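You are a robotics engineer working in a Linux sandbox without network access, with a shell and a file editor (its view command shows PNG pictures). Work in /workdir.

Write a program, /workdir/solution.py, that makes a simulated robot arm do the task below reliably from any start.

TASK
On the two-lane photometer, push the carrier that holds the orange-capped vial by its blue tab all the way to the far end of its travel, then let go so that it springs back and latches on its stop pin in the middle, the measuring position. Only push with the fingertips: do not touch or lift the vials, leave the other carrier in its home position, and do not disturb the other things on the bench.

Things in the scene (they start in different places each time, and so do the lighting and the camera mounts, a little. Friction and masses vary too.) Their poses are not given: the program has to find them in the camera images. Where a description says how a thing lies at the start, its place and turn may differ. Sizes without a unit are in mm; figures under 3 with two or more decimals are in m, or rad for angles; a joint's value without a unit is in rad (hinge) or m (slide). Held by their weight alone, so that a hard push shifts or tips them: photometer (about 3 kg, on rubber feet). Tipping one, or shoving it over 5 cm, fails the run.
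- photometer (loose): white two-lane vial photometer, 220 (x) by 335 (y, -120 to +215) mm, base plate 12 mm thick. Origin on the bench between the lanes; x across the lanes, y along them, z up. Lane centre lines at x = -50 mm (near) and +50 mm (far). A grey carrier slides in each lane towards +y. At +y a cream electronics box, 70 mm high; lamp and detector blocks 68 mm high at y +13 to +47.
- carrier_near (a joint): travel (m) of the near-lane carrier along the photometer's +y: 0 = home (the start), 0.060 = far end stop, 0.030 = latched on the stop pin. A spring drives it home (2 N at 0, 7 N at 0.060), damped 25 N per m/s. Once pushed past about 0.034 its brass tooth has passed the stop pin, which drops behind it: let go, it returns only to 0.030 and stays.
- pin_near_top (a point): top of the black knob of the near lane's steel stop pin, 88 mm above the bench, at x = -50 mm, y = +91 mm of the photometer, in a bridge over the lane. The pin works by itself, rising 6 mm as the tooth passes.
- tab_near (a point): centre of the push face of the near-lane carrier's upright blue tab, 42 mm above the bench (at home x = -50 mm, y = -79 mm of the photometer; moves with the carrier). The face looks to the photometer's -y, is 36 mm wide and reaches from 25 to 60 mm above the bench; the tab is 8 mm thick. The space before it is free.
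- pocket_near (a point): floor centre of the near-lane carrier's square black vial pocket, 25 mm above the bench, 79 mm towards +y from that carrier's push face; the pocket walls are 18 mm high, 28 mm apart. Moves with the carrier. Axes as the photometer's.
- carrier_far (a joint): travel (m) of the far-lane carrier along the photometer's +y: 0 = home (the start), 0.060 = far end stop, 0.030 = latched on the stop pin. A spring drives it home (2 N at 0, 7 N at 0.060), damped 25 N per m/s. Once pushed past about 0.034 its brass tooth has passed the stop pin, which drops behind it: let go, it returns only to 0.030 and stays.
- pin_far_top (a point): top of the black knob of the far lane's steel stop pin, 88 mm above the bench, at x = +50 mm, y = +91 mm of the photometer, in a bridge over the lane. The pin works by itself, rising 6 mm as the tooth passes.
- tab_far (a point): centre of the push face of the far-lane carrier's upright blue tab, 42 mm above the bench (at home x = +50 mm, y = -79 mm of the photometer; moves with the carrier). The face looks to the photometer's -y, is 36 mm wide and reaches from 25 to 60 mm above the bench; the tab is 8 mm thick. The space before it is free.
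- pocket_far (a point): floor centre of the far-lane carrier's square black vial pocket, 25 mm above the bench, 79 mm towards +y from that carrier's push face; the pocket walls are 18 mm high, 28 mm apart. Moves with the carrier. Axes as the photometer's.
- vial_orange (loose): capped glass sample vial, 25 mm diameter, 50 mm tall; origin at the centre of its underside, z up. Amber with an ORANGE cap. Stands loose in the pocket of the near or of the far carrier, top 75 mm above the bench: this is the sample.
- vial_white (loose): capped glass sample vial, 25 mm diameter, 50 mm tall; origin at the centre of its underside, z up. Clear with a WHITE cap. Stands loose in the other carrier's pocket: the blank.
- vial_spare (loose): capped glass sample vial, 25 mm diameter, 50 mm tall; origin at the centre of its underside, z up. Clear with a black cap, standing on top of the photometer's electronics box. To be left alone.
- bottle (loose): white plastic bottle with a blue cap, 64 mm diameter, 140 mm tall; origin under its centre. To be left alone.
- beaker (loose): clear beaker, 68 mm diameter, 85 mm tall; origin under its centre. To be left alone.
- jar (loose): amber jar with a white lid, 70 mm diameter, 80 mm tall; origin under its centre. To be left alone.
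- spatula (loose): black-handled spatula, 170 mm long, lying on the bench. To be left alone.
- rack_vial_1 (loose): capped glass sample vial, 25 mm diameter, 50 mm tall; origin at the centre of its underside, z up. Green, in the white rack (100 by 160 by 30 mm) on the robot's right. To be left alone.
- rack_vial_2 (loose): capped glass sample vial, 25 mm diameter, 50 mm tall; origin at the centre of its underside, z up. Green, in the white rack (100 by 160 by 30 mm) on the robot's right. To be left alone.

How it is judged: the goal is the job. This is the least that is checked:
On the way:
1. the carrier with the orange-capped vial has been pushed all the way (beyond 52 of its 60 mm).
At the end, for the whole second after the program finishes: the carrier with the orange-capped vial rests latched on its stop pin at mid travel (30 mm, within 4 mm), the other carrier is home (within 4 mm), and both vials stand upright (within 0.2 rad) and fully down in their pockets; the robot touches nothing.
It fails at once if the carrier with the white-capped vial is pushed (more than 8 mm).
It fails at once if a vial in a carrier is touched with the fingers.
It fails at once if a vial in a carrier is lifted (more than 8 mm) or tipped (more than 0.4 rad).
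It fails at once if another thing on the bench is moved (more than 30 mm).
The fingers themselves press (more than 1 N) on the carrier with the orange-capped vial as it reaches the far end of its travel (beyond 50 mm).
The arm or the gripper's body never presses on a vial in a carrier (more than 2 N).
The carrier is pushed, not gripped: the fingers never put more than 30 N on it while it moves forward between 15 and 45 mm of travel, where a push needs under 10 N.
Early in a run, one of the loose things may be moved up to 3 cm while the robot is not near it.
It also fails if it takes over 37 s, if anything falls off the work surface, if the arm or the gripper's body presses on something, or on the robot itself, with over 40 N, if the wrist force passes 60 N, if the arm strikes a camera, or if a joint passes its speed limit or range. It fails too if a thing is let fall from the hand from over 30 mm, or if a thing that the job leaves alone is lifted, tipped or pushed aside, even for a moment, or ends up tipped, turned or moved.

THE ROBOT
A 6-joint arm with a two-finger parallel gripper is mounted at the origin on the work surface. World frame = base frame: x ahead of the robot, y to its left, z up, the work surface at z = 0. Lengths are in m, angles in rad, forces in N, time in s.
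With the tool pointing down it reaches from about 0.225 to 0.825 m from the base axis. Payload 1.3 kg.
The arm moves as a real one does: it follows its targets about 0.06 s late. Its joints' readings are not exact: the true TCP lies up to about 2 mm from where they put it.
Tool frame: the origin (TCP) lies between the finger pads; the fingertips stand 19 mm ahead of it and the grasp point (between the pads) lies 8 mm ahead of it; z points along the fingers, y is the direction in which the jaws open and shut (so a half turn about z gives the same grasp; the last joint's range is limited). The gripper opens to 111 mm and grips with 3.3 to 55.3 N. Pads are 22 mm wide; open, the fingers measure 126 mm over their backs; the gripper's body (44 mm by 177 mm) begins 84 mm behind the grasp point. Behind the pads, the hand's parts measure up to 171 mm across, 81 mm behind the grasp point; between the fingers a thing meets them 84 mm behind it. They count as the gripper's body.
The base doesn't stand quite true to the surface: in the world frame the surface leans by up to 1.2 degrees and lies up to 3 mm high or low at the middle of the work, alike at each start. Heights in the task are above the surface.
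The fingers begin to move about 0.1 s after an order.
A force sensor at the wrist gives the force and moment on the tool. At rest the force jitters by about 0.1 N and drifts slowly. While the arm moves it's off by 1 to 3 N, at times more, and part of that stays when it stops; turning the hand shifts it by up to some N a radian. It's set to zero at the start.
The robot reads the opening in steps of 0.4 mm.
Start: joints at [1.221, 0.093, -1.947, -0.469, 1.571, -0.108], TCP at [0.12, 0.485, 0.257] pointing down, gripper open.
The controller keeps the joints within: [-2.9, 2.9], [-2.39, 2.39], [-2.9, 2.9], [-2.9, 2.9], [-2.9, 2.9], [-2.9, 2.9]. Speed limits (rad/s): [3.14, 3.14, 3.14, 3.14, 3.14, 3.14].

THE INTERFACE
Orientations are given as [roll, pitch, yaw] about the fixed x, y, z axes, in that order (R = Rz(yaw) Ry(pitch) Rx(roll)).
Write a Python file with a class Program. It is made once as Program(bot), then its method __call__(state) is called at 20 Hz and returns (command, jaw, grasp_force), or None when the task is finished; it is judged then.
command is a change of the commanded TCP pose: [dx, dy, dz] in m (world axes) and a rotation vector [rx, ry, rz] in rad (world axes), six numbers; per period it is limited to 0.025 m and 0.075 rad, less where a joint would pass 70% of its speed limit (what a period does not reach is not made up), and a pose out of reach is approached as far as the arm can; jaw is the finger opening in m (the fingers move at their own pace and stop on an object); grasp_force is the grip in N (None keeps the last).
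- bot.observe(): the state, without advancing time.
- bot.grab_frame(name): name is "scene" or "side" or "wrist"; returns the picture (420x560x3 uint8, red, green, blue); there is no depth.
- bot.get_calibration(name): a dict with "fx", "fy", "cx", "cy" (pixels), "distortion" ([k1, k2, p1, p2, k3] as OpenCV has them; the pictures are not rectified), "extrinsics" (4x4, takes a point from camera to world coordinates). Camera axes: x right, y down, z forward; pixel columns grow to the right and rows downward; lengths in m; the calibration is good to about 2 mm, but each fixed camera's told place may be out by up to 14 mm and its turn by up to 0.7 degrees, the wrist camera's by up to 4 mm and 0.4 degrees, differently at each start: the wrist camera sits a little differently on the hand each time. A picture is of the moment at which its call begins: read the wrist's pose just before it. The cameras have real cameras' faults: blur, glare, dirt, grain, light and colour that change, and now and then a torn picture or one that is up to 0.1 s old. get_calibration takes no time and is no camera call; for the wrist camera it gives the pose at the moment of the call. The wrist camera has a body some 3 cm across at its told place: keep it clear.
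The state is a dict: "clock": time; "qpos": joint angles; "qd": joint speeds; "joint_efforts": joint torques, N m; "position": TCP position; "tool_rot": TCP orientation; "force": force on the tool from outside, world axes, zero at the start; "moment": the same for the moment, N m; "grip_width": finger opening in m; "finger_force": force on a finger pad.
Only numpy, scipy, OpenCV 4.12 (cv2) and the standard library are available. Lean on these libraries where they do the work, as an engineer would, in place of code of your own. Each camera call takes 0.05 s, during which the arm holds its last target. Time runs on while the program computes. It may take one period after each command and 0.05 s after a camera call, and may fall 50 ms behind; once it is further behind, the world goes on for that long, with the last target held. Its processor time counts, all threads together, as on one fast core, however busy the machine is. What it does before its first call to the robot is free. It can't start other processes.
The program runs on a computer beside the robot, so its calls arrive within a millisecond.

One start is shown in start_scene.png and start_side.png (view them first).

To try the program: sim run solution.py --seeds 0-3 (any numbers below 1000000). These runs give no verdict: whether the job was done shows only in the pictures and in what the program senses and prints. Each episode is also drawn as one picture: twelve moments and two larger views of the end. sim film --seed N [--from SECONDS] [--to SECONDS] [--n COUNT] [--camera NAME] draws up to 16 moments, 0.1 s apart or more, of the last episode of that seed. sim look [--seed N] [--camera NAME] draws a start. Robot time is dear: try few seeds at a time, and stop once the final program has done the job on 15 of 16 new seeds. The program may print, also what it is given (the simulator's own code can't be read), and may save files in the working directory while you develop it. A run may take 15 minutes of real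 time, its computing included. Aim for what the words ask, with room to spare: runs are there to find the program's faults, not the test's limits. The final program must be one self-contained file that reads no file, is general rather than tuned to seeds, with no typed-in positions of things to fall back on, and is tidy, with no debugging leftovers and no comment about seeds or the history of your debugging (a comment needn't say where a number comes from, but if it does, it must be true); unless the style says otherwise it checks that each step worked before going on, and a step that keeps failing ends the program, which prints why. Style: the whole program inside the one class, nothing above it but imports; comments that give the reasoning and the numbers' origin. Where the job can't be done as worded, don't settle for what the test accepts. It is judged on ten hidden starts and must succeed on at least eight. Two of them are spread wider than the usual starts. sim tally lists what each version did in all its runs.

View /workdir/start_scene.png

View /workdir/start_side.png

```bash
cd /workdir; ls -la; sim --help; sim run --help; sim look --help; sim film --help; nproc; python3 -c "import cv2,scipy;print(cv2.__version__)"
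```

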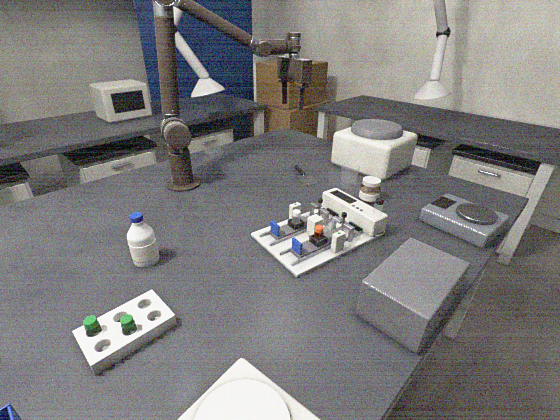

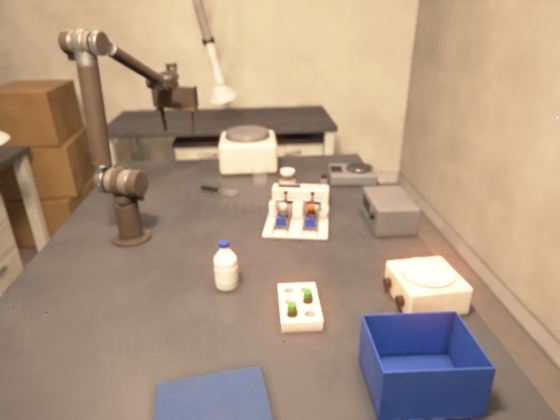

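```text
total 756
drwxr-xr-x  3 agent agent   4096 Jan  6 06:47 .
drwxr-xr-x 23 root  root    4096 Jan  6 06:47 ..
drwxr-xr-x  2 agent agent   4096 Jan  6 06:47 pics
-rw-r--r--  1 agent agent 548099 Jan  1  1970 start_scene.png
-rw-r--r--  1 agent agent 210648 Jan  1  1970 start_side.png
usage: sim [-h] {run,look,film,tally} ...

positional arguments:
  {run,look,film,tally}

options:
  -h, --help            show this help message and exit
usage: sim run [-h] [--seeds SEEDS] [--film] program

positional arguments:
  program

options:
  -h, --help     show this help message and exit
  --seeds SEEDS
  --film
usage: sim look [-h] [--seed SEED] [--camera CAMERA]

options:
  -h, --help       show this help message and exit
  --seed SEED
  --camera CAMERA
usage: sim film [-h] [--seed SEED] [--from START] [--to STOP] [--n N]
                [--camera CAMERA]

options:
  -h, --help       show this help message and exit
  --seed SEED
  --from START
  --to STOP
  --n N
  --camera CAMERA
4
4.12.0
```

```bash
cd /workdir; for s in 1 2 3; do sim look --seed $s; done; sim look --seed 1 --camera wrist; ls pics
```

```text
picture: /workdir/pics/look_1.png
picture: /workdir/pics/look_2.png
picture: /workdir/pics/look_3.png
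picture: /workdir/pics/look_4.png
look_1.png
look_2.png
look_3.png
look_4.png
```

View /workdir/pics/look_1.png

View /workdir/pics/look_2.png

View /workdir/pics/look_3.png

View /workdir/pics/look_4.png

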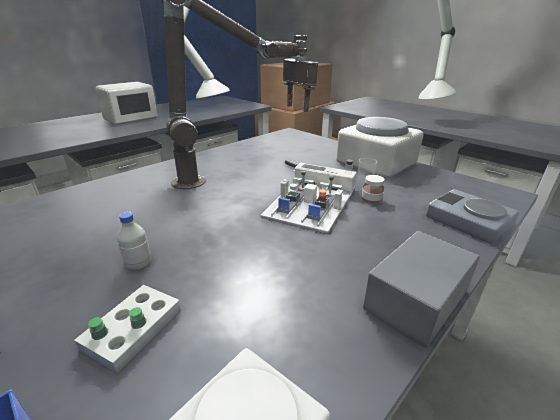

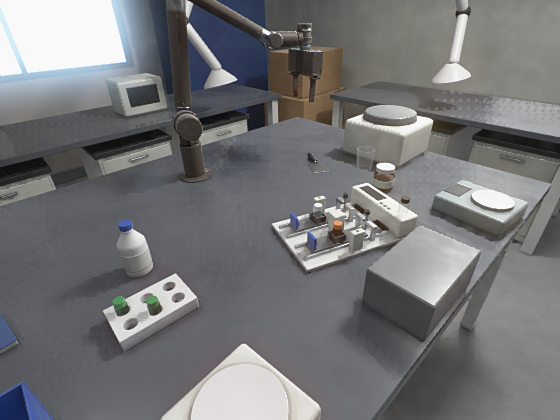

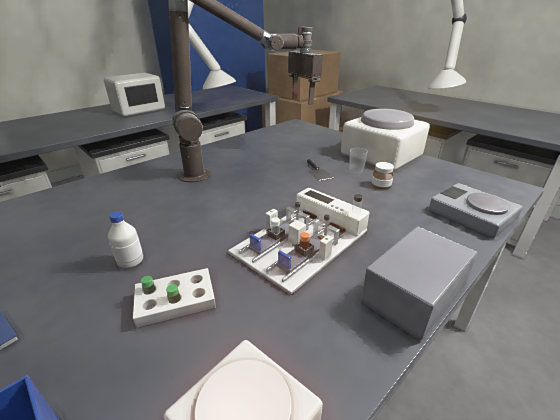

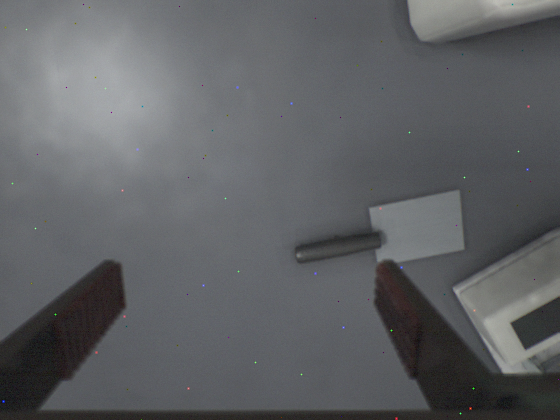

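```bash
cd /workdir; mkdir -p dev data; cat > dev/probe.py <<'E'
import numpy as np, cv2, pickle
np.set_printoptions(precision=4,suppress=True)
class Program:
    def __init__(s,bot): s.bot=bot
    def __call__(s,st):
        print(st)
        d={}
        for n in('scene','side','wrist'):
            c=s.bot.get_calibration(n); print(n,c); d[n]=(s.bot.grab_frame(n),c)
        pickle.dump((st,d),open('/workdir/data/probe.pkl','wb'))
        return None
E
sim run dev/probe.py --seeds 1
```

```text
seed 1: ran (1.45 s)
  peaks (forces smoothed over 0.04 s; joint_speed as a share of its limit): {'wrist_N': 0.53, 'joint_speed': 0.01}
  printed:
    {'clock': 0.0, 'qpos': array([ 1.2256,  0.1044, -1.9483, -0.4589,  1.5761, -0.1076]), 'qd': array([-0.0011, -0.0131,  0.0255, -0.0316,  0.0126,  0.0007]), 'joint_efforts': array([ -0.0608, -10.7021,  11.4885,  -1.8767,   0.0242,   0.031 ]), 'position': array([0.116 , 0.4845, 0.2497]), 'tool_rot': array([-3.1339,  0.0223,  1.3333]), 'force': array([0., 0., 0.]), 'moment': array([0.0133, 0.0089, 0.005 ]), 'finger_force': 0.0, 'grip_width': 0.111168}
    scene {'fx': 321.71999999999997, 'fy': 321.71999999999997, 'cx': 279.5, 'cy': 209.5, 'distortion': array([0., 0., 0., 0., 0.]), 'extrinsics': array([[ 0.7041,  0.3473, -0.6194,  1.0573],
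           [ 0.71  , -0.3286,  0.6229, -0.564 ],
           [ 0.0128, -0.8783, -0.4779,  0.5036],
           [ 0.    ,  0.    ,  0.    ,  1.    ]])}
    side {'fx': 437.675, 'fy': 437.675, 'cx': 276.96250000000003, 'cy': 208.625, 'distortion': array([0.069, 0.   , 0.   , 0.   , 0.   ]), 'extrinsics': array([[ 0.9979, -0.0548,  0.0345,  0.4563],
           [-0.0539, -0.4093,  0.9108, -1.3426],
           [-0.0358, -0.9108, -0.4114,  0.6773],
           [ 0.    ,  0.    ,  0.    ,  1.    ]])}
    wrist {'fx': 403.7425, 'fy': 403.72499999999997, 'cx': 280.58500000000004, 'cy': 214.41750000000002, 'distortion': array([ 0.0055, -0.0467, -0.0002, -0.0003,  0.0321]), 'extrinsics': array([[ 0.9716, -0.2243, -0.0753,  0.1465],
           [-0.2365, -0.9321, -0.2744,  0.5556],
           [-0.0086,  0.2844, -0.9587,  0.394 ],
           [ 0.    ,  0.    ,  0.    ,  1.    ]])}
1 run
```

```bash
cd /workdir; for s in $(seq 0 23); do for c in scene side; do p=$(sim look --seed $s --camera $c | awk '{print $2}'); mv $p data/look_${c}_$s.png; done; done; ls data | wc -l; python3 - <<'E'
import cv2,numpy as np
for c,(y0,y1,x0,x1) in dict(scene=(130,330,190,450),side=(130,290,200,410)).items():
    ims=[cv2.resize(cv2.imread(f'data/look_{c}_{s}.png')[y0:y1,x0:x1],(325,250),interpolation=cv2.INTER_CUBIC) for s in range(24)]
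    cv2.imwrite(f'pics/m_{c}.png',np.vstack([np.hstack(ims[i:i+6]) for i in range(0,24,6)]))
E
sim tally
```

View /workdir/pics/m_scene.png

View /workdir/pics/m_side.png

```text
49
version 1, dev/probe.py: 1 runs, on seeds 1; peak wrist force 0 N, highest fall 0 mm, largest shift of a thing to be left alone 0 mm
The program as it stands hasn't run.
```

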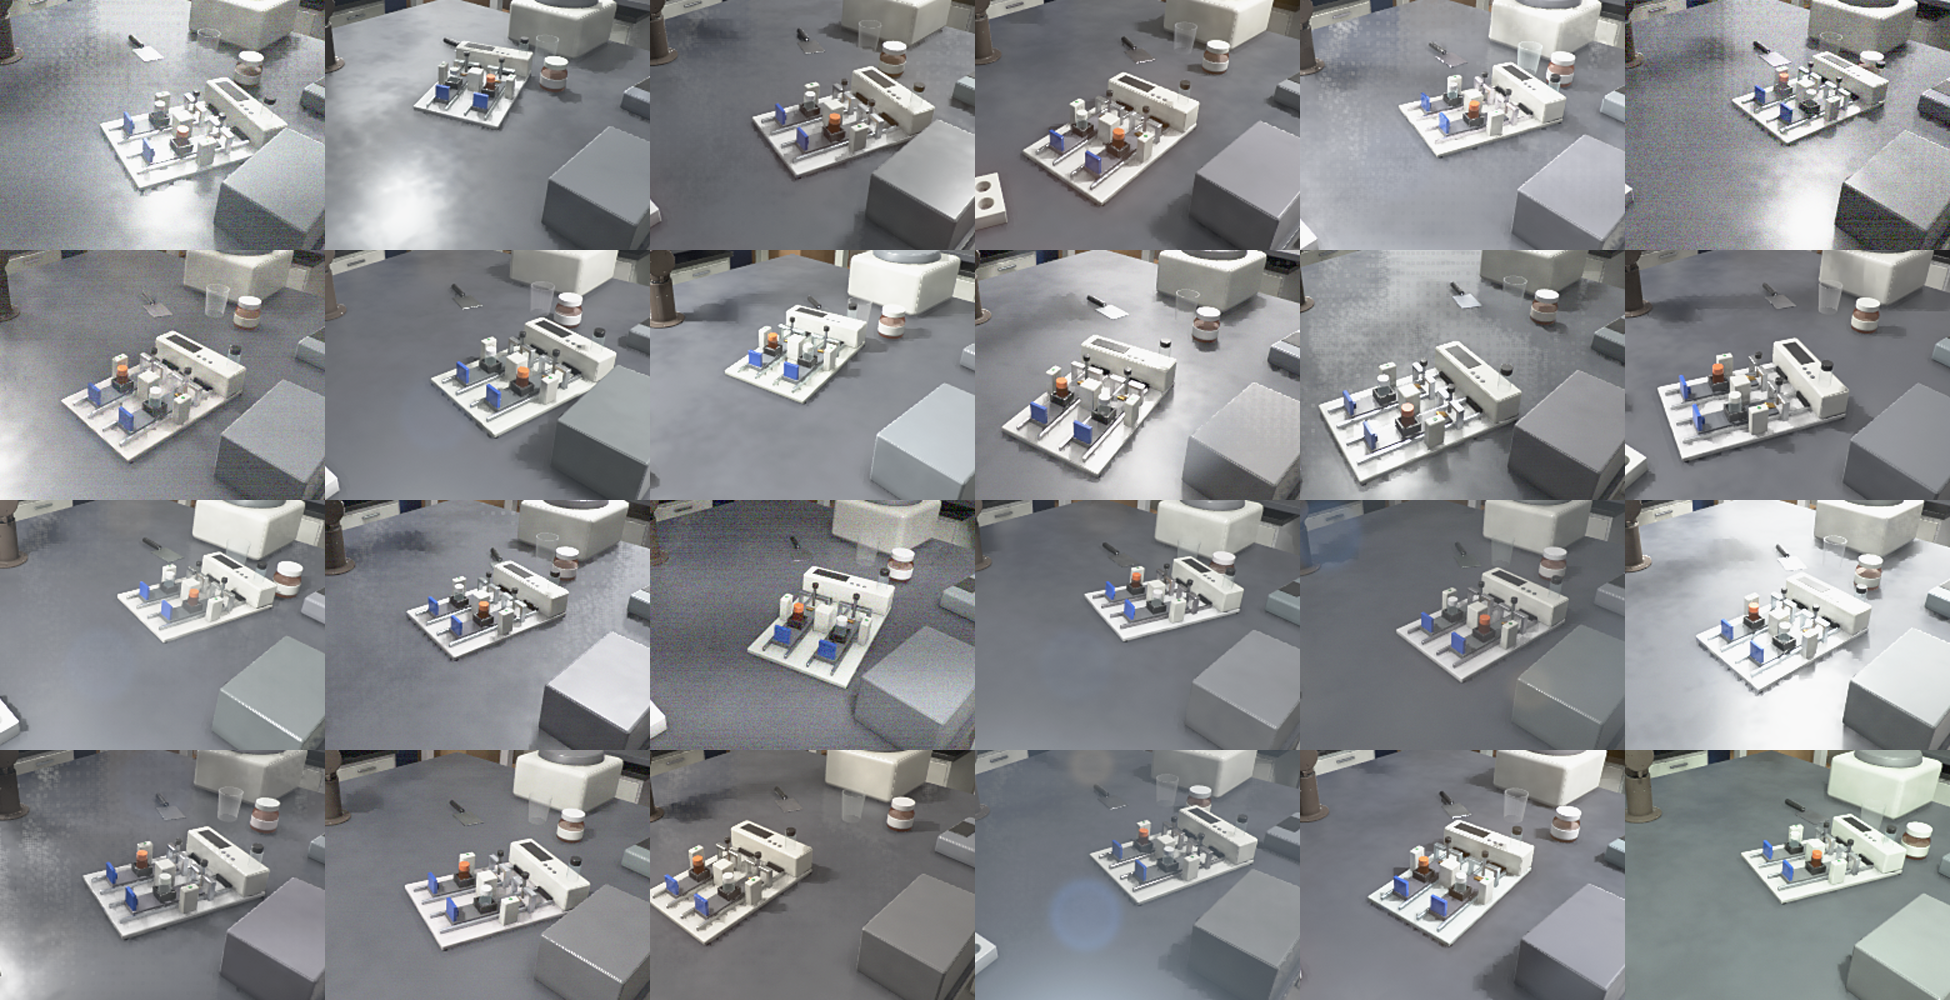

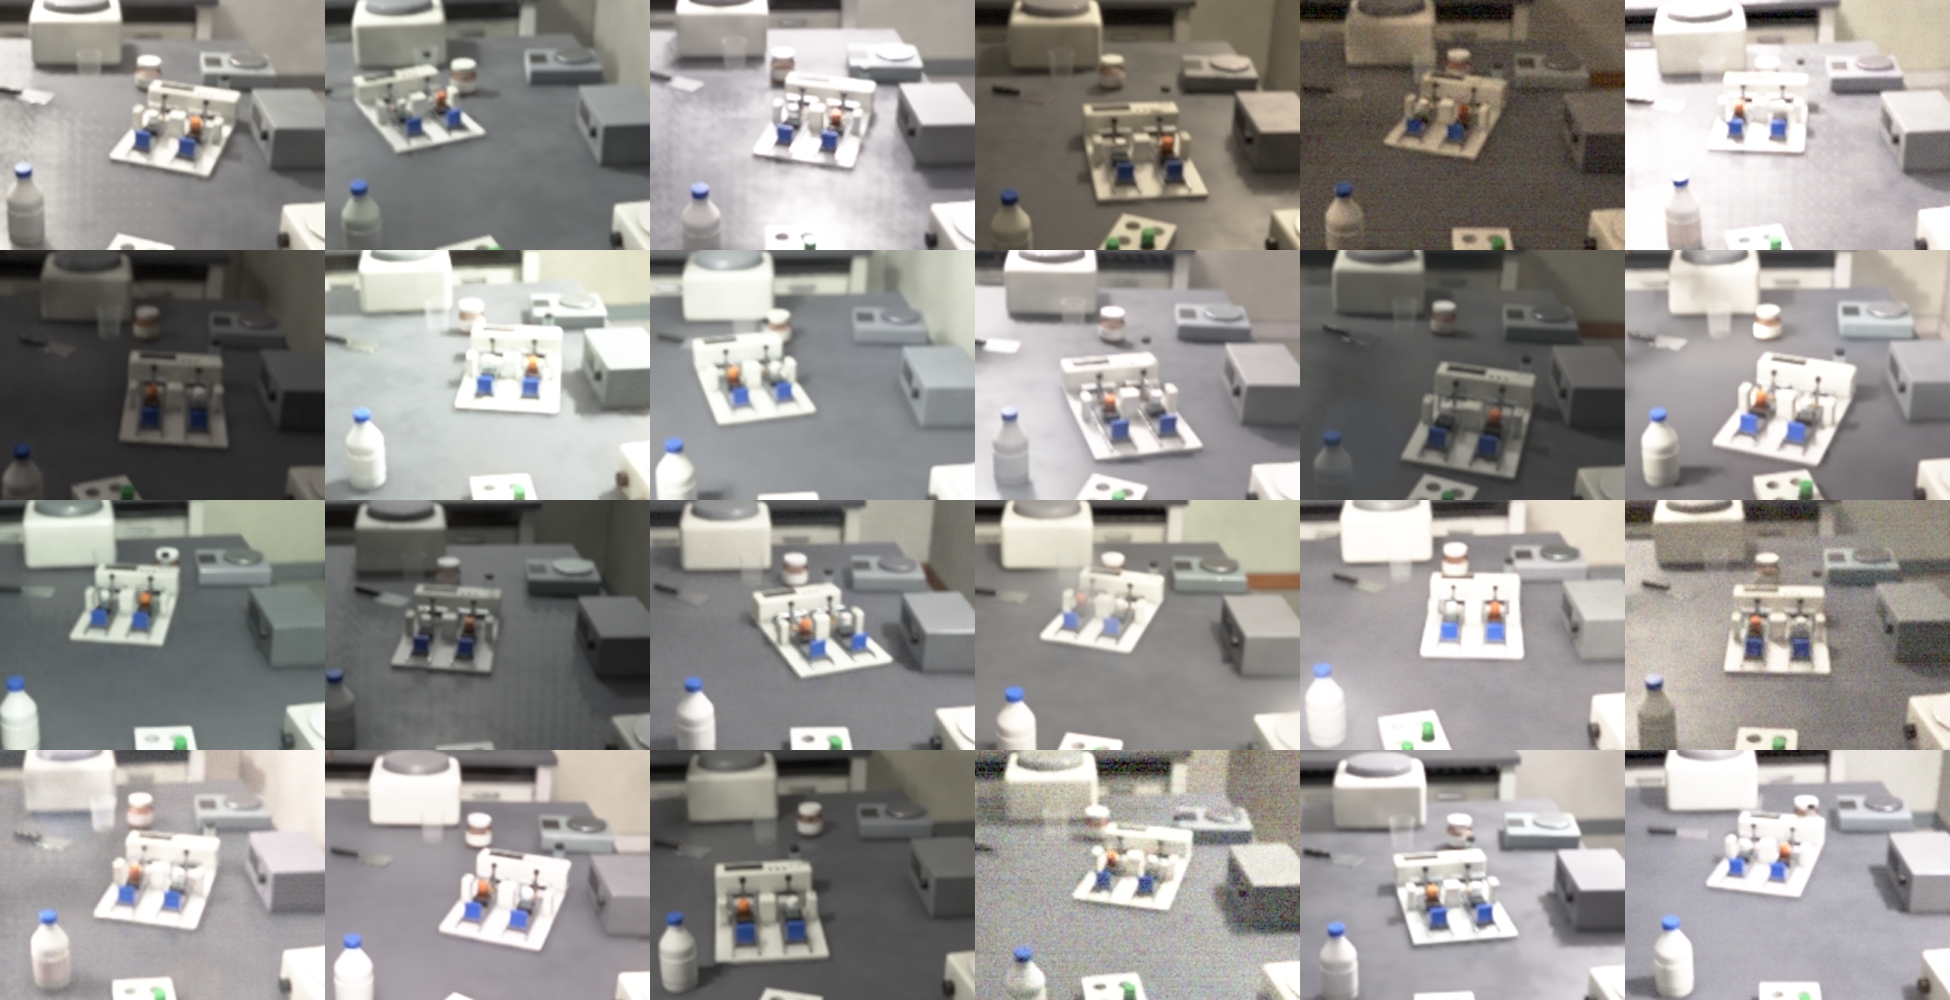

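```bash
cd /workdir; cat > dev/coarse.py <<'E'
import numpy as np, cv2, itertools
def K(c): return np.array([[c['fx'],0,c['cx']],[0,c['fy'],c['cy']],[0,0,1]])
def on_plane(c,px,z):
    n=cv2.undistortPoints(np.float64(px).reshape(-1,1,2),K(c),c['distortion']).reshape(-1,2)
    T=c['extrinsics']; r=np.c_[n,np.ones(len(n))]@T[:3,:3].T
    t=(z-T[2,3])/np.minimum(r[:,2],-1e-6)
    return T[:3,3]+t[:,None]*r
def maps(im):
    f=cv2.GaussianBlur(cv2.medianBlur(im,3).astype(np.float32),(0,0),1.0)
    m=np.median(f[::6,::6].reshape(-1,3),0); f*=m.mean()/m
    r,g,b=cv2.split(f); s=(r+g+b)/3+0.3*m.mean()
    return (b-np.maximum(r,g))/s, np.minimum(r-b,2*(r-g))/s
def peaks(c,m,z,sig):
    d=cv2.GaussianBlur(m,(0,0),sig)-cv2.blur(m,(int(sig*8)|1,)*2)
    v,u=np.nonzero((d==cv2.dilate(d,np.ones((int(3*sig)|1,)*2)))&(d>0.03))
    p=on_plane(c,np.c_[u,v],z) if len(u) else np.zeros((0,3)); s=d[v,u]
    r=np.hypot(p[:,0],p[:,1]); k=np.nonzero((r>.2)&(r<.9))[0]; k=k[np.argsort(-s[k])[:15]]
    return p[k,:2],s[k],np.c_[u,v][k]
def find(im,c,sig=2.5):
    b,o=maps(im); B,sb,ub=peaks(c,b,.042,sig); O,so,uo=peaks(c,o,.066,sig*.8); out=[]
    for i,j in itertools.permutations(range(len(B)),2):
        d=B[j]-B[i]; L=np.linalg.norm(d)
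        if abs(L-.1)>.03: continue
        ex=d/L; ey=np.array([-ex[1],ex[0]]); org=(B[i]+B[j])/2+.075*ey
        for k in range(len(O)):
            for lane in(-1,1):
                e=np.hypot(np.linalg.norm(O[k]-org-lane*.05*ex),L-.1)
                out.append(((sb[i]*sb[j]*so[k])**(1/3)*np.exp(-.5*(e/.025)**2),org,np.arctan2(ex[1],ex[0]),lane,e,ub[i],ub[j],uo[k]))
    out.sort(key=lambda t:-t[0]); return out
if __name__=='__main__':
    import pickle,time
    np.set_printoptions(precision=3,suppress=True)
    st,d=pickle.load(open('data/probe.pkl','rb'))
    for s in range(24):
        for n in('scene','side'):
            t=time.time();o=find(cv2.imread(f'data/look_{n}_{s}.png')[...,::-1].copy(),d[n][1]);t=time.time()-t
            a=o[0]; b=[x for x in o if np.linalg.norm(x[1]-a[1])>.04]
            print(s,n,'%.3f'%a[0],a[1],'%.0f'%np.degrees(a[2]),a[3],'%.3f'%a[4],'| 2nd %.3f'%(b[0][0] if b else 0),'%.0fms'%(t*1e3),end='   ')
        print()
E
python3 dev/coarse.py
```

```text
0 scene 0.089 [0.647 0.027] -27 1 0.015 | 2nd 0.010 51ms   0 side 0.221 [0.637 0.022] -29 1 0.016 | 2nd 0.040 28ms   
1 scene 0.263 [0.459 0.163] 20 1 0.002 | 2nd 0.042 31ms   1 side 0.230 [0.454 0.15 ] 24 1 0.013 | 2nd 0.097 26ms   
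2 scene 0.189 [0.606 0.078] -23 1 0.015 | 2nd 0.022 30ms   2 side 0.122 [0.613 0.051] -21 1 0.029 | 2nd 0.077 28ms   
3 scene 0.223 [ 0.579 -0.043] 3 1 0.006 | 2nd 0.017 30ms   3 side 0.198 [ 0.604 -0.093] 1 1 0.020 | 2nd 0.020 31ms   
4 scene 0.176 [0.567 0.1  ] -24 1 0.014 | 2nd 0.057 32ms   4 side 0.208 [0.576 0.098] -27 1 0.025 | 2nd 0.020 34ms   
5 scene 0.110 [0.548 0.161] -17 -1 0.029 | 2nd 0.022 29ms   5 side 0.093 [0.546 0.115] -8 -1 0.035 | 2nd 0.042 36ms   
6 scene 0.189 [ 0.614 -0.042] -7 -1 0.004 | 2nd 0.054 34ms   6 side 0.144 [ 0.626 -0.082] -15 -1 0.033 | 2nd 0.077 33ms   
7 scene 0.216 [0.63  0.079] -14 1 0.012 | 2nd 0.088 32ms   7 side 0.080 [0.658 0.063] -12 1 0.038 | 2nd 0.002 29ms   
8 scene 0.285 [0.506 0.079] 12 -1 0.009 | 2nd 0.022 29ms   8 side 0.144 [0.479 0.045] 7 -1 0.029 | 2nd 0.011 27ms   
9 scene 0.218 [ 0.6   -0.115] 12 -1 0.008 | 2nd 0.012 30ms   9 side 0.176 [ 0.589 -0.117] 1 -1 0.013 | 2nd 0.036 28ms   
10 scene 0.134 [ 0.609 -0.149] -17 1 0.008 | 2nd 0.030 29ms   10 side 0.214 [ 0.602 -0.172] -23 1 0.011 | 2nd 0.057 26ms   
11 scene 0.141 [ 0.586 -0.112] -24 -1 0.025 | 2nd 0.030 33ms   11 side 0.232 [ 0.585 -0.127] -29 -1 0.017 | 2nd 0.148 27ms   
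12 scene 0.213 [0.553 0.186] -21 1 0.010 | 2nd 0.008 27ms   12 side 0.250 [0.534 0.167] -18 1 0.020 | 2nd 0.203 29ms   
13 scene 0.195 [0.538 0.075] -17 1 0.014 | 2nd 0.101 31ms   13 side 0.151 [0.516 0.027] -12 1 0.025 | 2nd 0.060 26ms   
14 scene 0.316 [0.621 0.049] 16 -1 0.004 | 2nd 0.035 30ms   14 side 0.249 [0.634 0.012] 11 -1 0.014 | 2nd 0.143 27ms   
15 scene 0.289 [0.542 0.163] -22 -1 0.010 | 2nd 0.048 32ms   15 side 0.133 [0.534 0.138] -27 -1 0.010 | 2nd 0.000 26ms   
16 scene 0.263 [0.612 0.057] -8 1 0.008 | 2nd 0.094 33ms   16 side 0.105 [0.633 0.086] -7 1 0.036 | 2nd 0.057 26ms   
17 scene 0.186 [ 0.601 -0.005] -9 -1 0.010 | 2nd 0.007 29ms   17 side 0.228 [0.588 0.01 ] -11 -1 0.010 | 2nd 0.003 26ms   
18 scene 0.190 [0.613 0.008] -22 -1 0.021 | 2nd 0.074 34ms   18 side 0.128 [0.597 0.01 ] -24 -1 0.029 | 2nd 0.108 30ms   
19 scene 0.236 [ 0.63 -0.02] -25 -1 0.011 | 2nd 0.017 30ms   19 side 0.178 [ 0.634 -0.077] -27 -1 0.027 | 2nd 0.139 28ms   
20 scene 0.234 [ 0.485 -0.127] 2 -1 0.014 | 2nd 0.032 30ms   20 side 0.224 [ 0.501 -0.127] -3 -1 0.024 | 2nd 0.051 27ms   
21 scene 0.121 [0.579 0.154] -20 -1 0.020 | 2nd 0.023 35ms   21 side 0.099 [0.603 0.092] -22 -1 0.032 | 2nd 0.036 30ms   
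22 scene 0.255 [ 0.593 -0.004] 5 -1 0.001 | 2nd 0.010 31ms   22 side 0.123 [ 0.586 -0.067] -3 -1 0.033 | 2nd 0.102 26ms   
23 scene 0.264 [0.585 0.143] -25 1 0.011 | 2nd 0.069 32ms   23 side 0.148 [0.563 0.163] -18 1 0.030 | 2nd 0.030 29ms
```

```bash
cd /workdir; cat > dev/mk.py <<'E'
src=open('dev/coarse.py').read().split("if __name__")[0]
open('dev/collect.py','w').write(src+'''
import pickle,time
from scipy.spatial.transform import Rotation as Rot
np.set_printoptions(precision=4,suppress=True)
class Program:
    def __init__(s,bot): s.bot=bot; s.g=s.run(); s.jaw=.111
    def __call__(s,st):
        s.st=st; c=next(s.g,None)
        return None if c is None else (c,s.jaw,20)
    def move(s,p,R):
        v=np.zeros(6)
        for i in range(160):
            e=p-s.st['position']; w=(R*Rot.from_euler('xyz',s.st['tool_rot']).inv()).as_rotvec()
            if np.linalg.norm(e)<.001 and np.linalg.norm(w)<.005 and abs(s.st['qd']).max()<.02: break
            d=np.r_[e,w]*.25; d/=max(1,np.linalg.norm(d[:3])/.015,np.linalg.norm(d[3:])/.065)
            d*=min(1,(i+1)/6)
            yield d
        print('t',s.st['clock'],i,s.st['position'],s.st['qpos'],s.st['force'])
    def run(s):
        yield np.zeros(6)
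        D=[]
        c=s.bot.get_calibration('scene'); im=s.bot.grab_frame('scene'); a=find(im,c)[0]; print(a); org,yaw=a[1],a[2]
        Z=Rot.from_euler('z',yaw); O=np.r_[org,0]
        def snap():
            for k in range(2):
                c=s.bot.get_calibration('wrist'); D.append((s.bot.grab_frame('wrist'),c,s.bot.observe()))
        down=Rot.from_euler('xyz',[np.pi,0,-np.pi/2])
        yield from s.move(O+Z.apply([0,0.05,.25]),Z*Rot.from_euler('xyz',[np.pi,0,-0.3]))
        for p,t in(([0,-.04,.17],0),([0,-.10,.15],0),([0,-.12,.15],25),([0,-.13,.10],15)):
            yield from s.move(O+Z.apply(p),Z*Rot.from_euler('x',t,degrees=True)*down); snap()
        s.jaw=0
        yield from s.move(O+Z.apply([.05*a[3],-.13,.10]),Z*down)
        for i in range(15): yield np.zeros(6)
        snap(); print(s.st)
        pickle.dump((a,D),open('/workdir/data/w_%d_%d.pkl'%(org[0]*1000,org[1]*1000),'wb'))
''')
E
python3 dev/mk.py; sim run dev/collect.py --seeds 1; sim run dev/collect.py --seeds 10; ls data/*.pkl
```

```text
seed 1: ran (24.15 s)
  peaks (forces smoothed over 0.04 s; joint_speed as a share of its limit): {'wrist_N': 3.25, 'joint_speed': 0.39}
  printed:
    (np.float64(0.2504360609109059), array([0.4587, 0.1633]), np.float64(0.3517319024107152), 1, np.float64(0.0075443023980520454), array([283, 203]), array([314, 210]), array([322, 194]))
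    t 2.55 49 [0.4422 0.2097 0.2501] [ 0.332   0.077  -1.9895 -0.4953  1.5729  0.282 ] [-1.5177  0.3502 -0.2888]
    t 6.0 69 [0.4716 0.1263 0.1701] [ 0.1513  0.2044 -2.13   -0.764   1.571   1.3695] [-2.4827  1.2205  0.3906]
    t 10.75 93 [0.4939 0.0693 0.1495] [ 0.0314  0.2677 -2.1276 -0.8246  1.5711  1.2507] [-1.6222  1.6491 -0.1003]
    t 18.85 159 [0.4986 0.0515 0.1478] [-0.1575  0.3093 -2.0032 -0.5118  1.9479  1.0168] [-1.4937  1.1729  0.3122]
    t 19.7 15 [0.5035 0.0422 0.1   ] [-0.1168  0.3937 -2.0975 -0.8014  1.8015  1.0865] [-2.3267  0.7498  0.4597]
    t 22.0 44 [0.551  0.0594 0.1001] [ 0.0102  0.4724 -2.0105 -0.9124  1.5709  1.2281] [-2.0169  1.4503 -0.174 ]
    {'clock': 22.75, 'qpos': array([ 0.0113,  0.4725, -2.0084, -0.9123,  1.5709,  1.2284]), 'qd': array([ 0.    ,  0.0002, -0.0001, -0.0005,  0.0008, -0.0012]), 'joint_efforts': array([  1.5441, -14.6746,   9.6232,  -2.7696,   0.0761,   0.0989]), 'position': array([0.5519, 0.06  , 0.1008]), 'tool_rot': array([-3.1394, -0.0006, -1.2171]), 'force': array([-1.9156,  1.5313,  0.1041]), 'moment': array([ 0.0028,  0.0284, -0.0282]), 'finger_force': 0.0, 'grip_width': 0.000386}
seed 1 drawn, picture: /workdir/pics/film_2_1.png
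1 run
seed 10: ran (34.6 s)
  peaks (forces smoothed over 0.04 s; joint_speed as a share of its limit): {'wrist_N': 3.32, 'joint_speed': 0.44}
  printed:
    (np.float64(0.13955464512386467), array([ 0.6218, -0.1253]), np.float64(-0.2994132063329701), 1, np.float64(0.004917001278376505), array([230, 254]), array([247, 281]), array([276, 261]))
    t 8.1 159 [ 0.637  -0.0786  0.249 ] [-0.2066  0.4239 -1.5303 -0.3817  1.5712  0.3947] [0.5093 0.5942 0.429 ]
    t 16.1 159 [ 0.6107 -0.1629  0.1724] [-0.3456  0.49   -1.685  -0.6079  1.5705  1.5231] [ 1.0864 -1.0358  0.3728]
    t 17.35 23 [ 0.5919 -0.2215  0.1495] [-0.4436  0.5239 -1.7081 -0.6608  1.5719  1.4286] [ 0.7522 -0.5841  0.0455]
    t 20.35 58 [ 0.587  -0.2404  0.1507] [-0.6051  0.5518 -1.6445 -0.4872  1.9855  1.2353] [ 1.1983 -0.3363 -0.373 ]
    t 28.45 159 [ 0.5847 -0.2491  0.0993] [-0.5685  0.6191 -1.7104 -0.6877  1.8232  1.2914] [ 1.0816 -0.419   0.2048]
    t 32.45 78 [ 0.6311 -0.2633  0.1003] [-0.474   0.6981 -1.5656 -0.6934  1.5712  1.3949] [ 0.6215 -0.4056 -0.2326]
    {'clock': 33.2, 'qpos': array([-0.4778,  0.6981, -1.56  , -0.6916,  1.5711,  1.3954]), 'qd': array([-0.0002,  0.0005,  0.0012,  0.0012, -0.0011,  0.0135]), 'joint_efforts': array([ -1.8511, -20.5938,  11.026 ,  -1.1429,  -0.1375,   0.1244]), 'position': array([ 0.6319, -0.2667,  0.1024]), 'tool_rot': array([-3.1373, -0.0005, -1.8733]), 'force': array([ 0.5203, -0.4409,  0.1734]), 'moment': array([ 0.0096,  0.0189, -0.0093]), 'finger_force': 0.0, 'grip_width': 0.000386}
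seed 10 drawn, picture: /workdir/pics/film_3_10.png
1 run
data/probe.pkl
data/w_458_163.pkl
data/w_621_-125.pkl
```

```bash
cd /workdir; python3 - <<'E'
import pickle,cv2,numpy as np,glob
rows=[]
for f in sorted(glob.glob('data/w_*.pkl')):
    a,D=pickle.load(open(f,'rb')); rows+= [d[0][...,::-1] for d in D[::2]]+[D[-1][0][...,::-1]]
cv2.imwrite('pics/w.png',np.vstack([np.hstack(rows[i:i+3]) for i in range(0,12,3)]))
E
```

View /workdir/pics/w.png

View /workdir/pics/film_3_10.png

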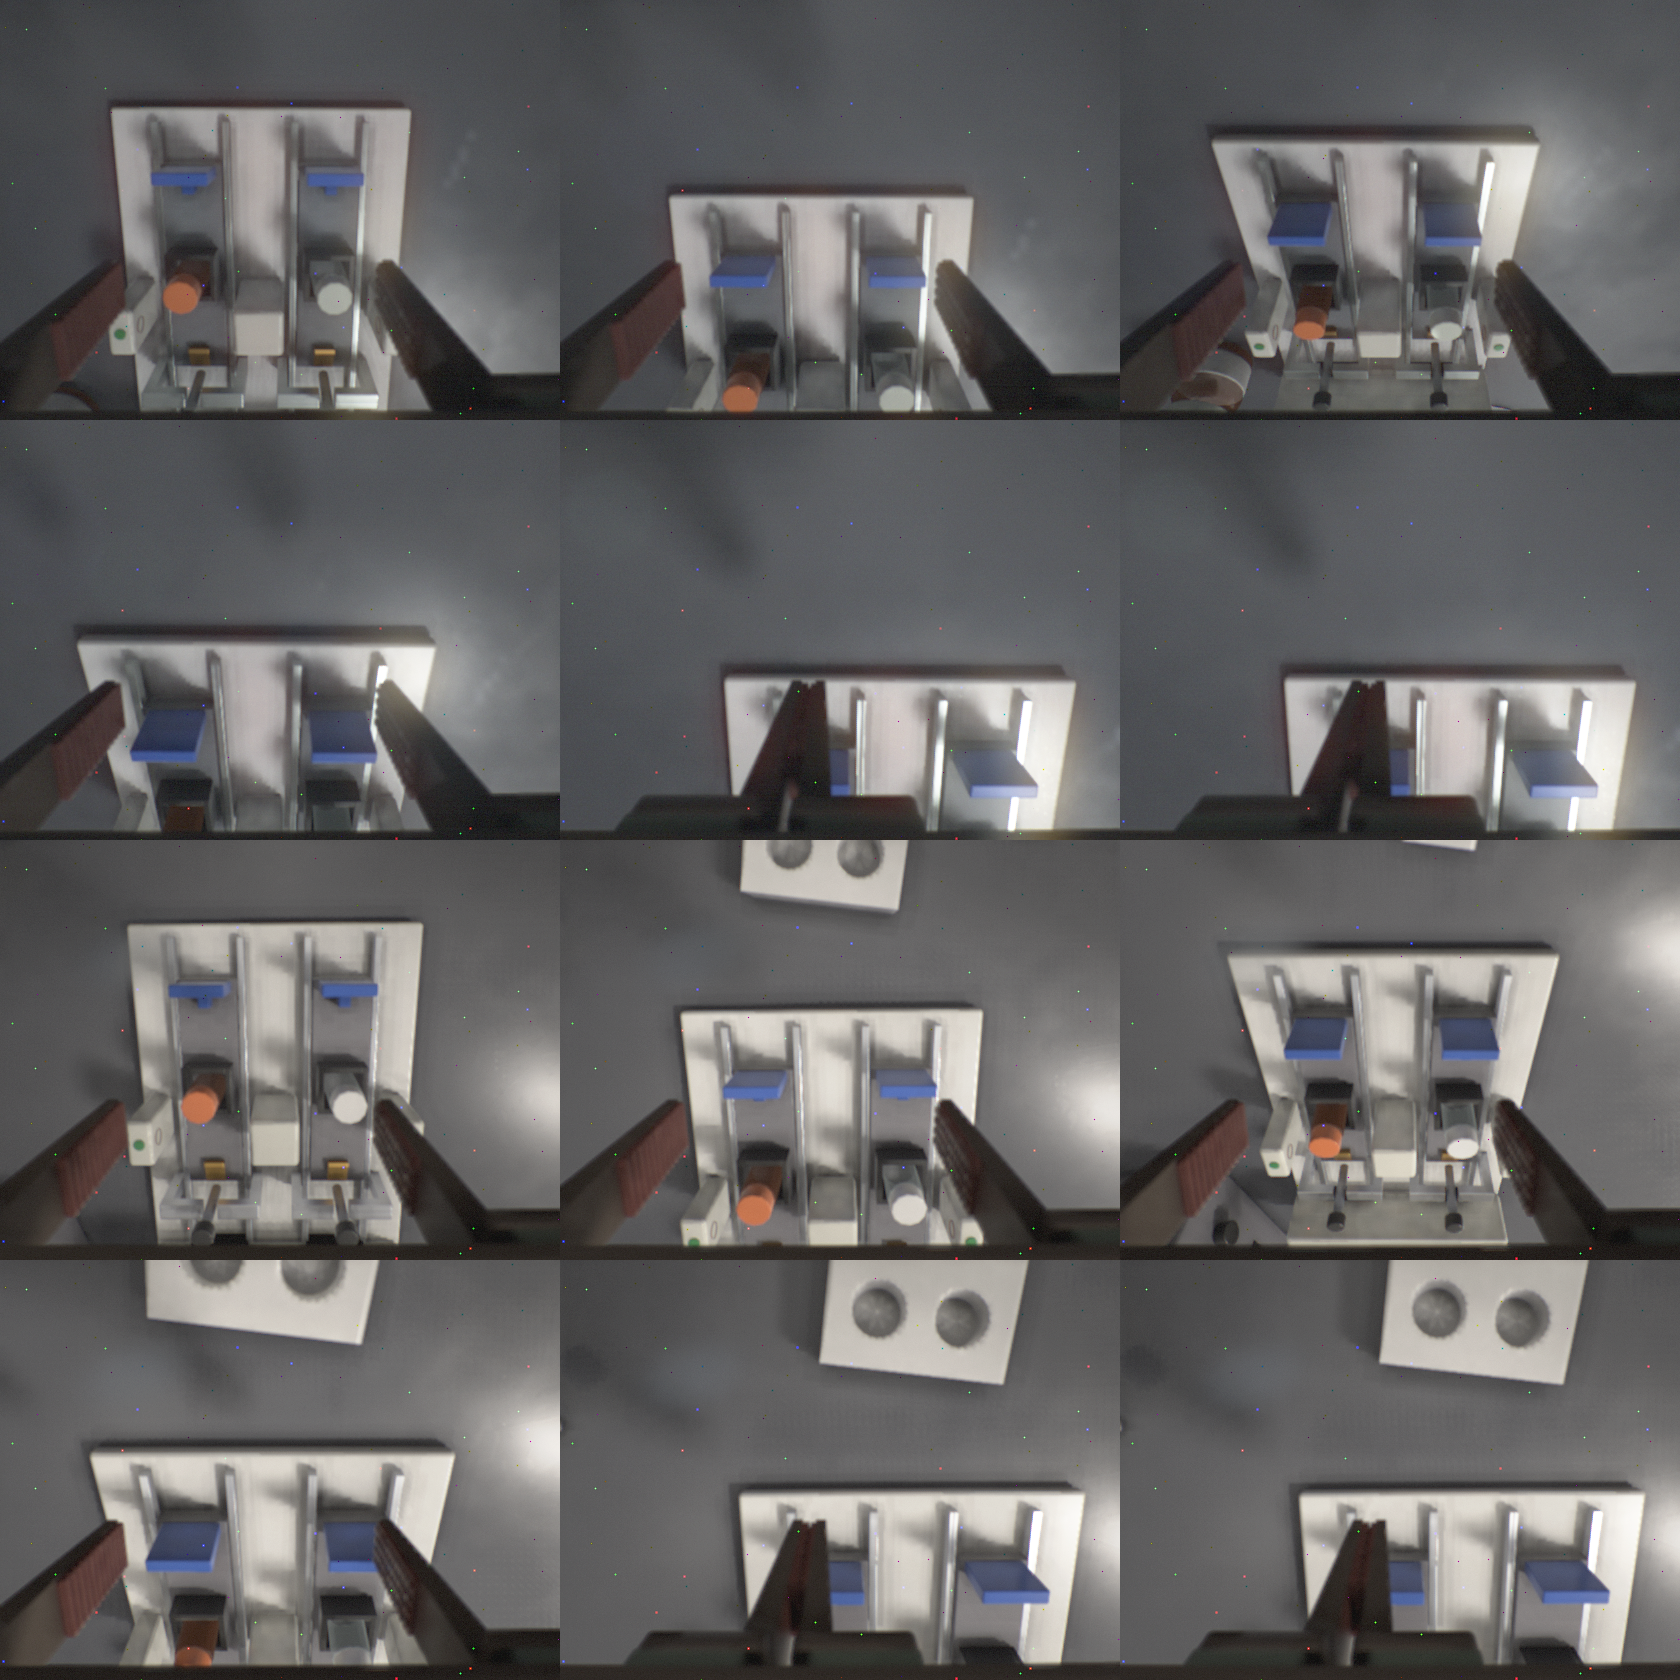

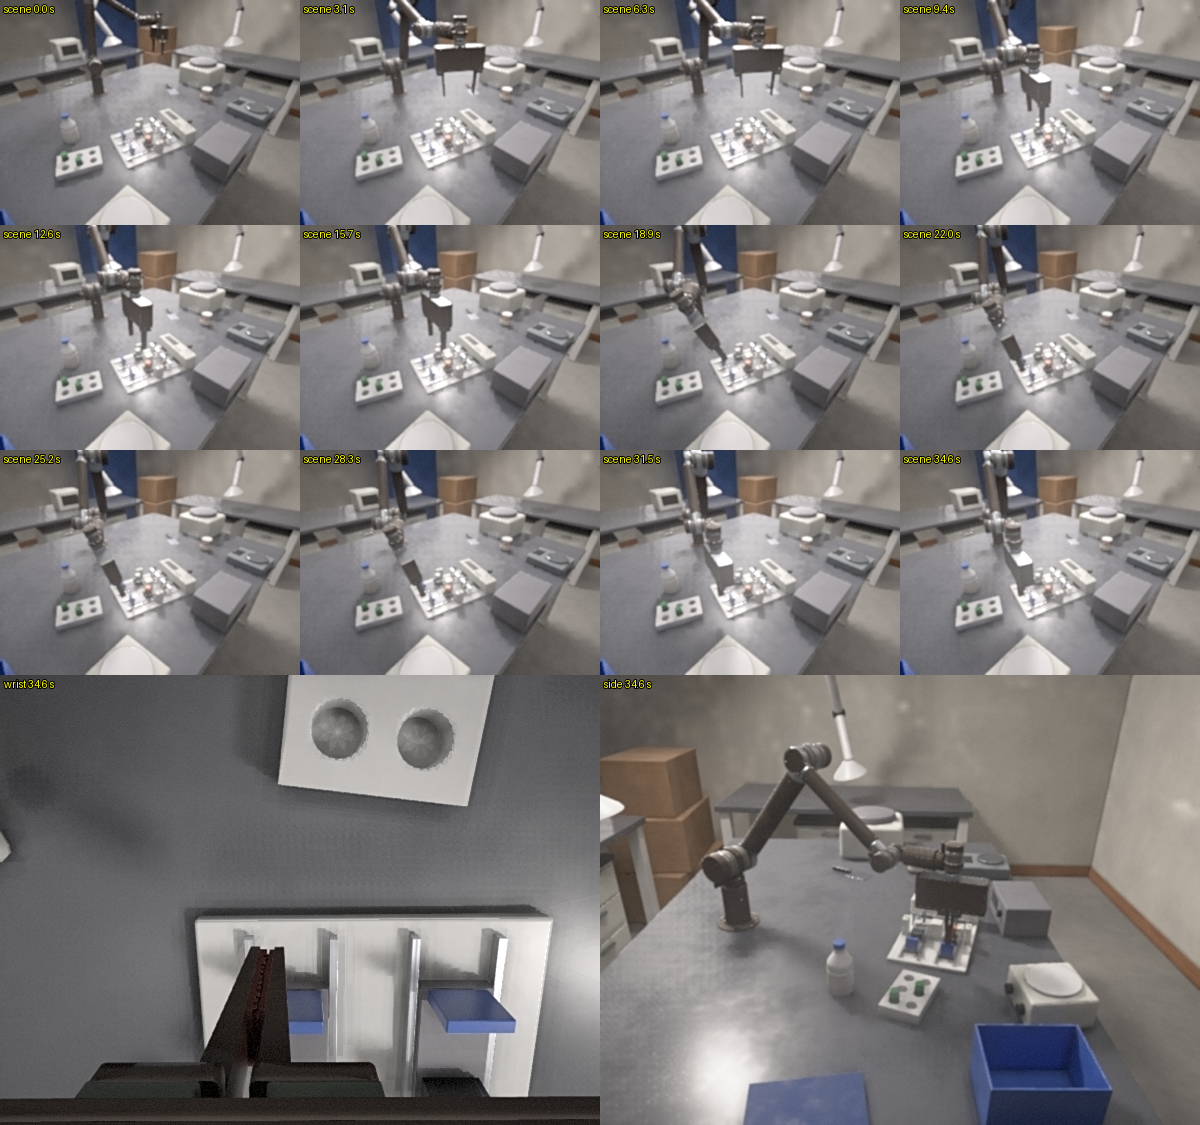

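```bash
cd /workdir; cat > dev/fine.py <<'E'
import sys; sys.path.insert(0,'dev')
from coarse import *
import pickle,glob
from scipy.optimize import least_squares
from scipy.spatial.transform import Rotation as Rot
np.set_printoptions(precision=4,suppress=True)
def proj(c,P):
    T=np.linalg.inv(c['extrinsics']); return cv2.projectPoints(P@T[:3,:3].T+T[:3,3],np.zeros(3),np.zeros(3),K(c),c['distortion'])[0][:,0]
def sil(c,p,lane):
    P=np.array(list(itertools.product((lane*.05-.018,lane*.05+.018),(-.079,-.071),(.025,.06))))
    return cv2.convexHull(np.float32(proj(c,Rot.from_euler('z',p[3]).apply(P)+p[:3])))
def cen(h): m=cv2.moments(h); return np.array([m['m10'],m['m01']])/m['m00']
out=[]
for f in sorted(glob.glob('data/w_*.pkl')):
    a,D=pickle.load(open(f,'rb'))
    for n,(im,c,st) in enumerate(D[:8]):
        o=find(im,c,8); 
        p=np.r_[a[1],0,a[2]]
        g=cv2.GaussianBlur(cv2.medianBlur(im,3).astype(np.float32),(0,0),1); m=np.median(g[::6,::6].reshape(-1,3),0); g*=m.mean()/m
        b=g[...,2]-(g[...,0]+g[...,1])/2
        H=[]
        for l in(-1,1):
            s=sil(c,p,l); x,y,w,h=cv2.boundingRect(s); r=np.zeros(b.shape,bool); r[max(y-25,0):y+h+25,max(x-25,0):x+w+25]=1
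            lev=np.percentile(b[r],100-30*cv2.contourArea(s)/r.sum())
            cs,_=cv2.findContours(np.uint8((b>.4*lev)&r),cv2.RETR_EXTERNAL,cv2.CHAIN_APPROX_SIMPLE)
            H.append(np.float32(cv2.convexHull(max(cs,key=cv2.contourArea))))
        q=least_squares(lambda p:np.concatenate([cen(sil(c,p,l))-cen(h) for l,h in zip((-1,1),H)]),p,jac=lambda p:np.array([np.concatenate([cen(sil(c,p+d,l))-cen(sil(c,p-d,l)) for l in(-1,1)])/2e-3 for d in np.eye(4)*1e-3]).T).x
        io=[]; v=cv2.resize(im[...,::-1],None,fx=2,fy=2)
        for l,h in zip((-1,1),H):
            s=sil(c,q,l); I=cv2.intersectConvexConvex(s,h)[0]; io.append(I/(cv2.contourArea(s)+cv2.contourArea(h)-I))
            cv2.polylines(v,[np.int32(s*2+1)],True,(0,255,0)); cv2.polylines(v,[np.int32(h*2+1)],True,(0,0,255))
        print(n//2,q[:3],'%.2f'%np.degrees(q[3]),np.array(io),'%.0f'%lev,o and (round(o[0][0],2),o[0][1],o[0][3],round(o[0][4],3)))
        y=int(H[0][:,0,1].mean()*2)
        if n%2: out.append(v[y-90:y+90,200:850])
cv2.imwrite('pics/f.png',np.hstack([np.vstack(out[:4]),np.vstack(out[4:])]))
E
python3 dev/fine.py
```

View /workdir/pics/f.png

```text
0 [0.4576 0.1756 0.006 ] 19.70 [0.7205 0.7422] 58 (np.float64(0.26), array([0.4568, 0.1769]), 1, np.float64(0.007))
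0 [0.4575 0.1754 0.0065] 19.85 [0.7277 0.7396] 58 (np.float64(0.26), array([0.4567, 0.1771]), 1, np.float64(0.007))
1 [0.4596 0.1772 0.0027] 18.07 [0.4658 0.7261] 49 (np.float64(0.21), array([0.4665, 0.1826]), 1, np.float64(0.008))
1 [0.4594 0.1771 0.0028] 18.15 [0.4514 0.7235] 48 (np.float64(0.21), array([0.4664, 0.183 ]), 1, np.float64(0.008))
2 [0.4597 0.1769 0.0008] 19.00 [0.8644 0.965 ] 27 (np.float64(0.18), array([0.4654, 0.1917]), 1, np.float64(0.011))
2 [0.4598 0.1767 0.0011] 19.03 [0.8599 0.9654] 28 (np.float64(0.19), array([0.4654, 0.1918]), 1, np.float64(0.011))
3 [0.4597 0.1736 0.0033] 19.49 [0.9716 0.9794] 29 (np.float64(0.11), array([0.5159, 0.053 ]), -1, np.float64(0.019))
3 [0.4596 0.1734 0.0033] 19.50 [0.9699 0.9732] 29 (np.float64(0.11), array([0.5158, 0.053 ]), -1, np.float64(0.019))
0 [ 0.6142 -0.1289 -0.0021] -16.93 [0.7411 0.744 ] 56 (np.float64(0.26), array([ 0.6144, -0.1285]), 1, np.float64(0.008))
0 [ 0.6141 -0.1289 -0.0019] -16.91 [0.7465 0.7439] 56 (np.float64(0.26), array([ 0.6142, -0.1285]), 1, np.float64(0.008))
1 [ 0.6156 -0.1293 -0.0021] -18.20 [0.5331 0.7243] 60 (np.float64(0.23), array([ 0.6229, -0.1311]), 1, np.float64(0.008))
1 [ 0.6157 -0.1302 -0.0005] -18.56 [0.5057 0.7913] 61 (np.float64(0.23), array([ 0.6084, -0.1265]), 1, np.float64(0.009))
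2 [ 0.6147 -0.1312 -0.0026] -17.43 [0.9657 0.9843] 31 (np.float64(0.19), array([ 0.6261, -0.1261]), 1, np.float64(0.01))
2 [ 0.6145 -0.1309 -0.0026] -17.25 [0.9796 0.9819] 31 (np.float64(0.19), array([ 0.6085, -0.1211]), 1, np.float64(0.011))
3 [ 0.6183 -0.1256 -0.0111] -16.78 [0.7921 0.9289] 36 (np.float64(0.13), array([ 0.6139, -0.1207]), 1, np.float64(0.021))
3 [ 0.6181 -0.1259 -0.0109] -16.73 [0.7978 0.9341] 35 (np.float64(0.13), array([ 0.6138, -0.1207]), 1, np.float64(0.021))
```

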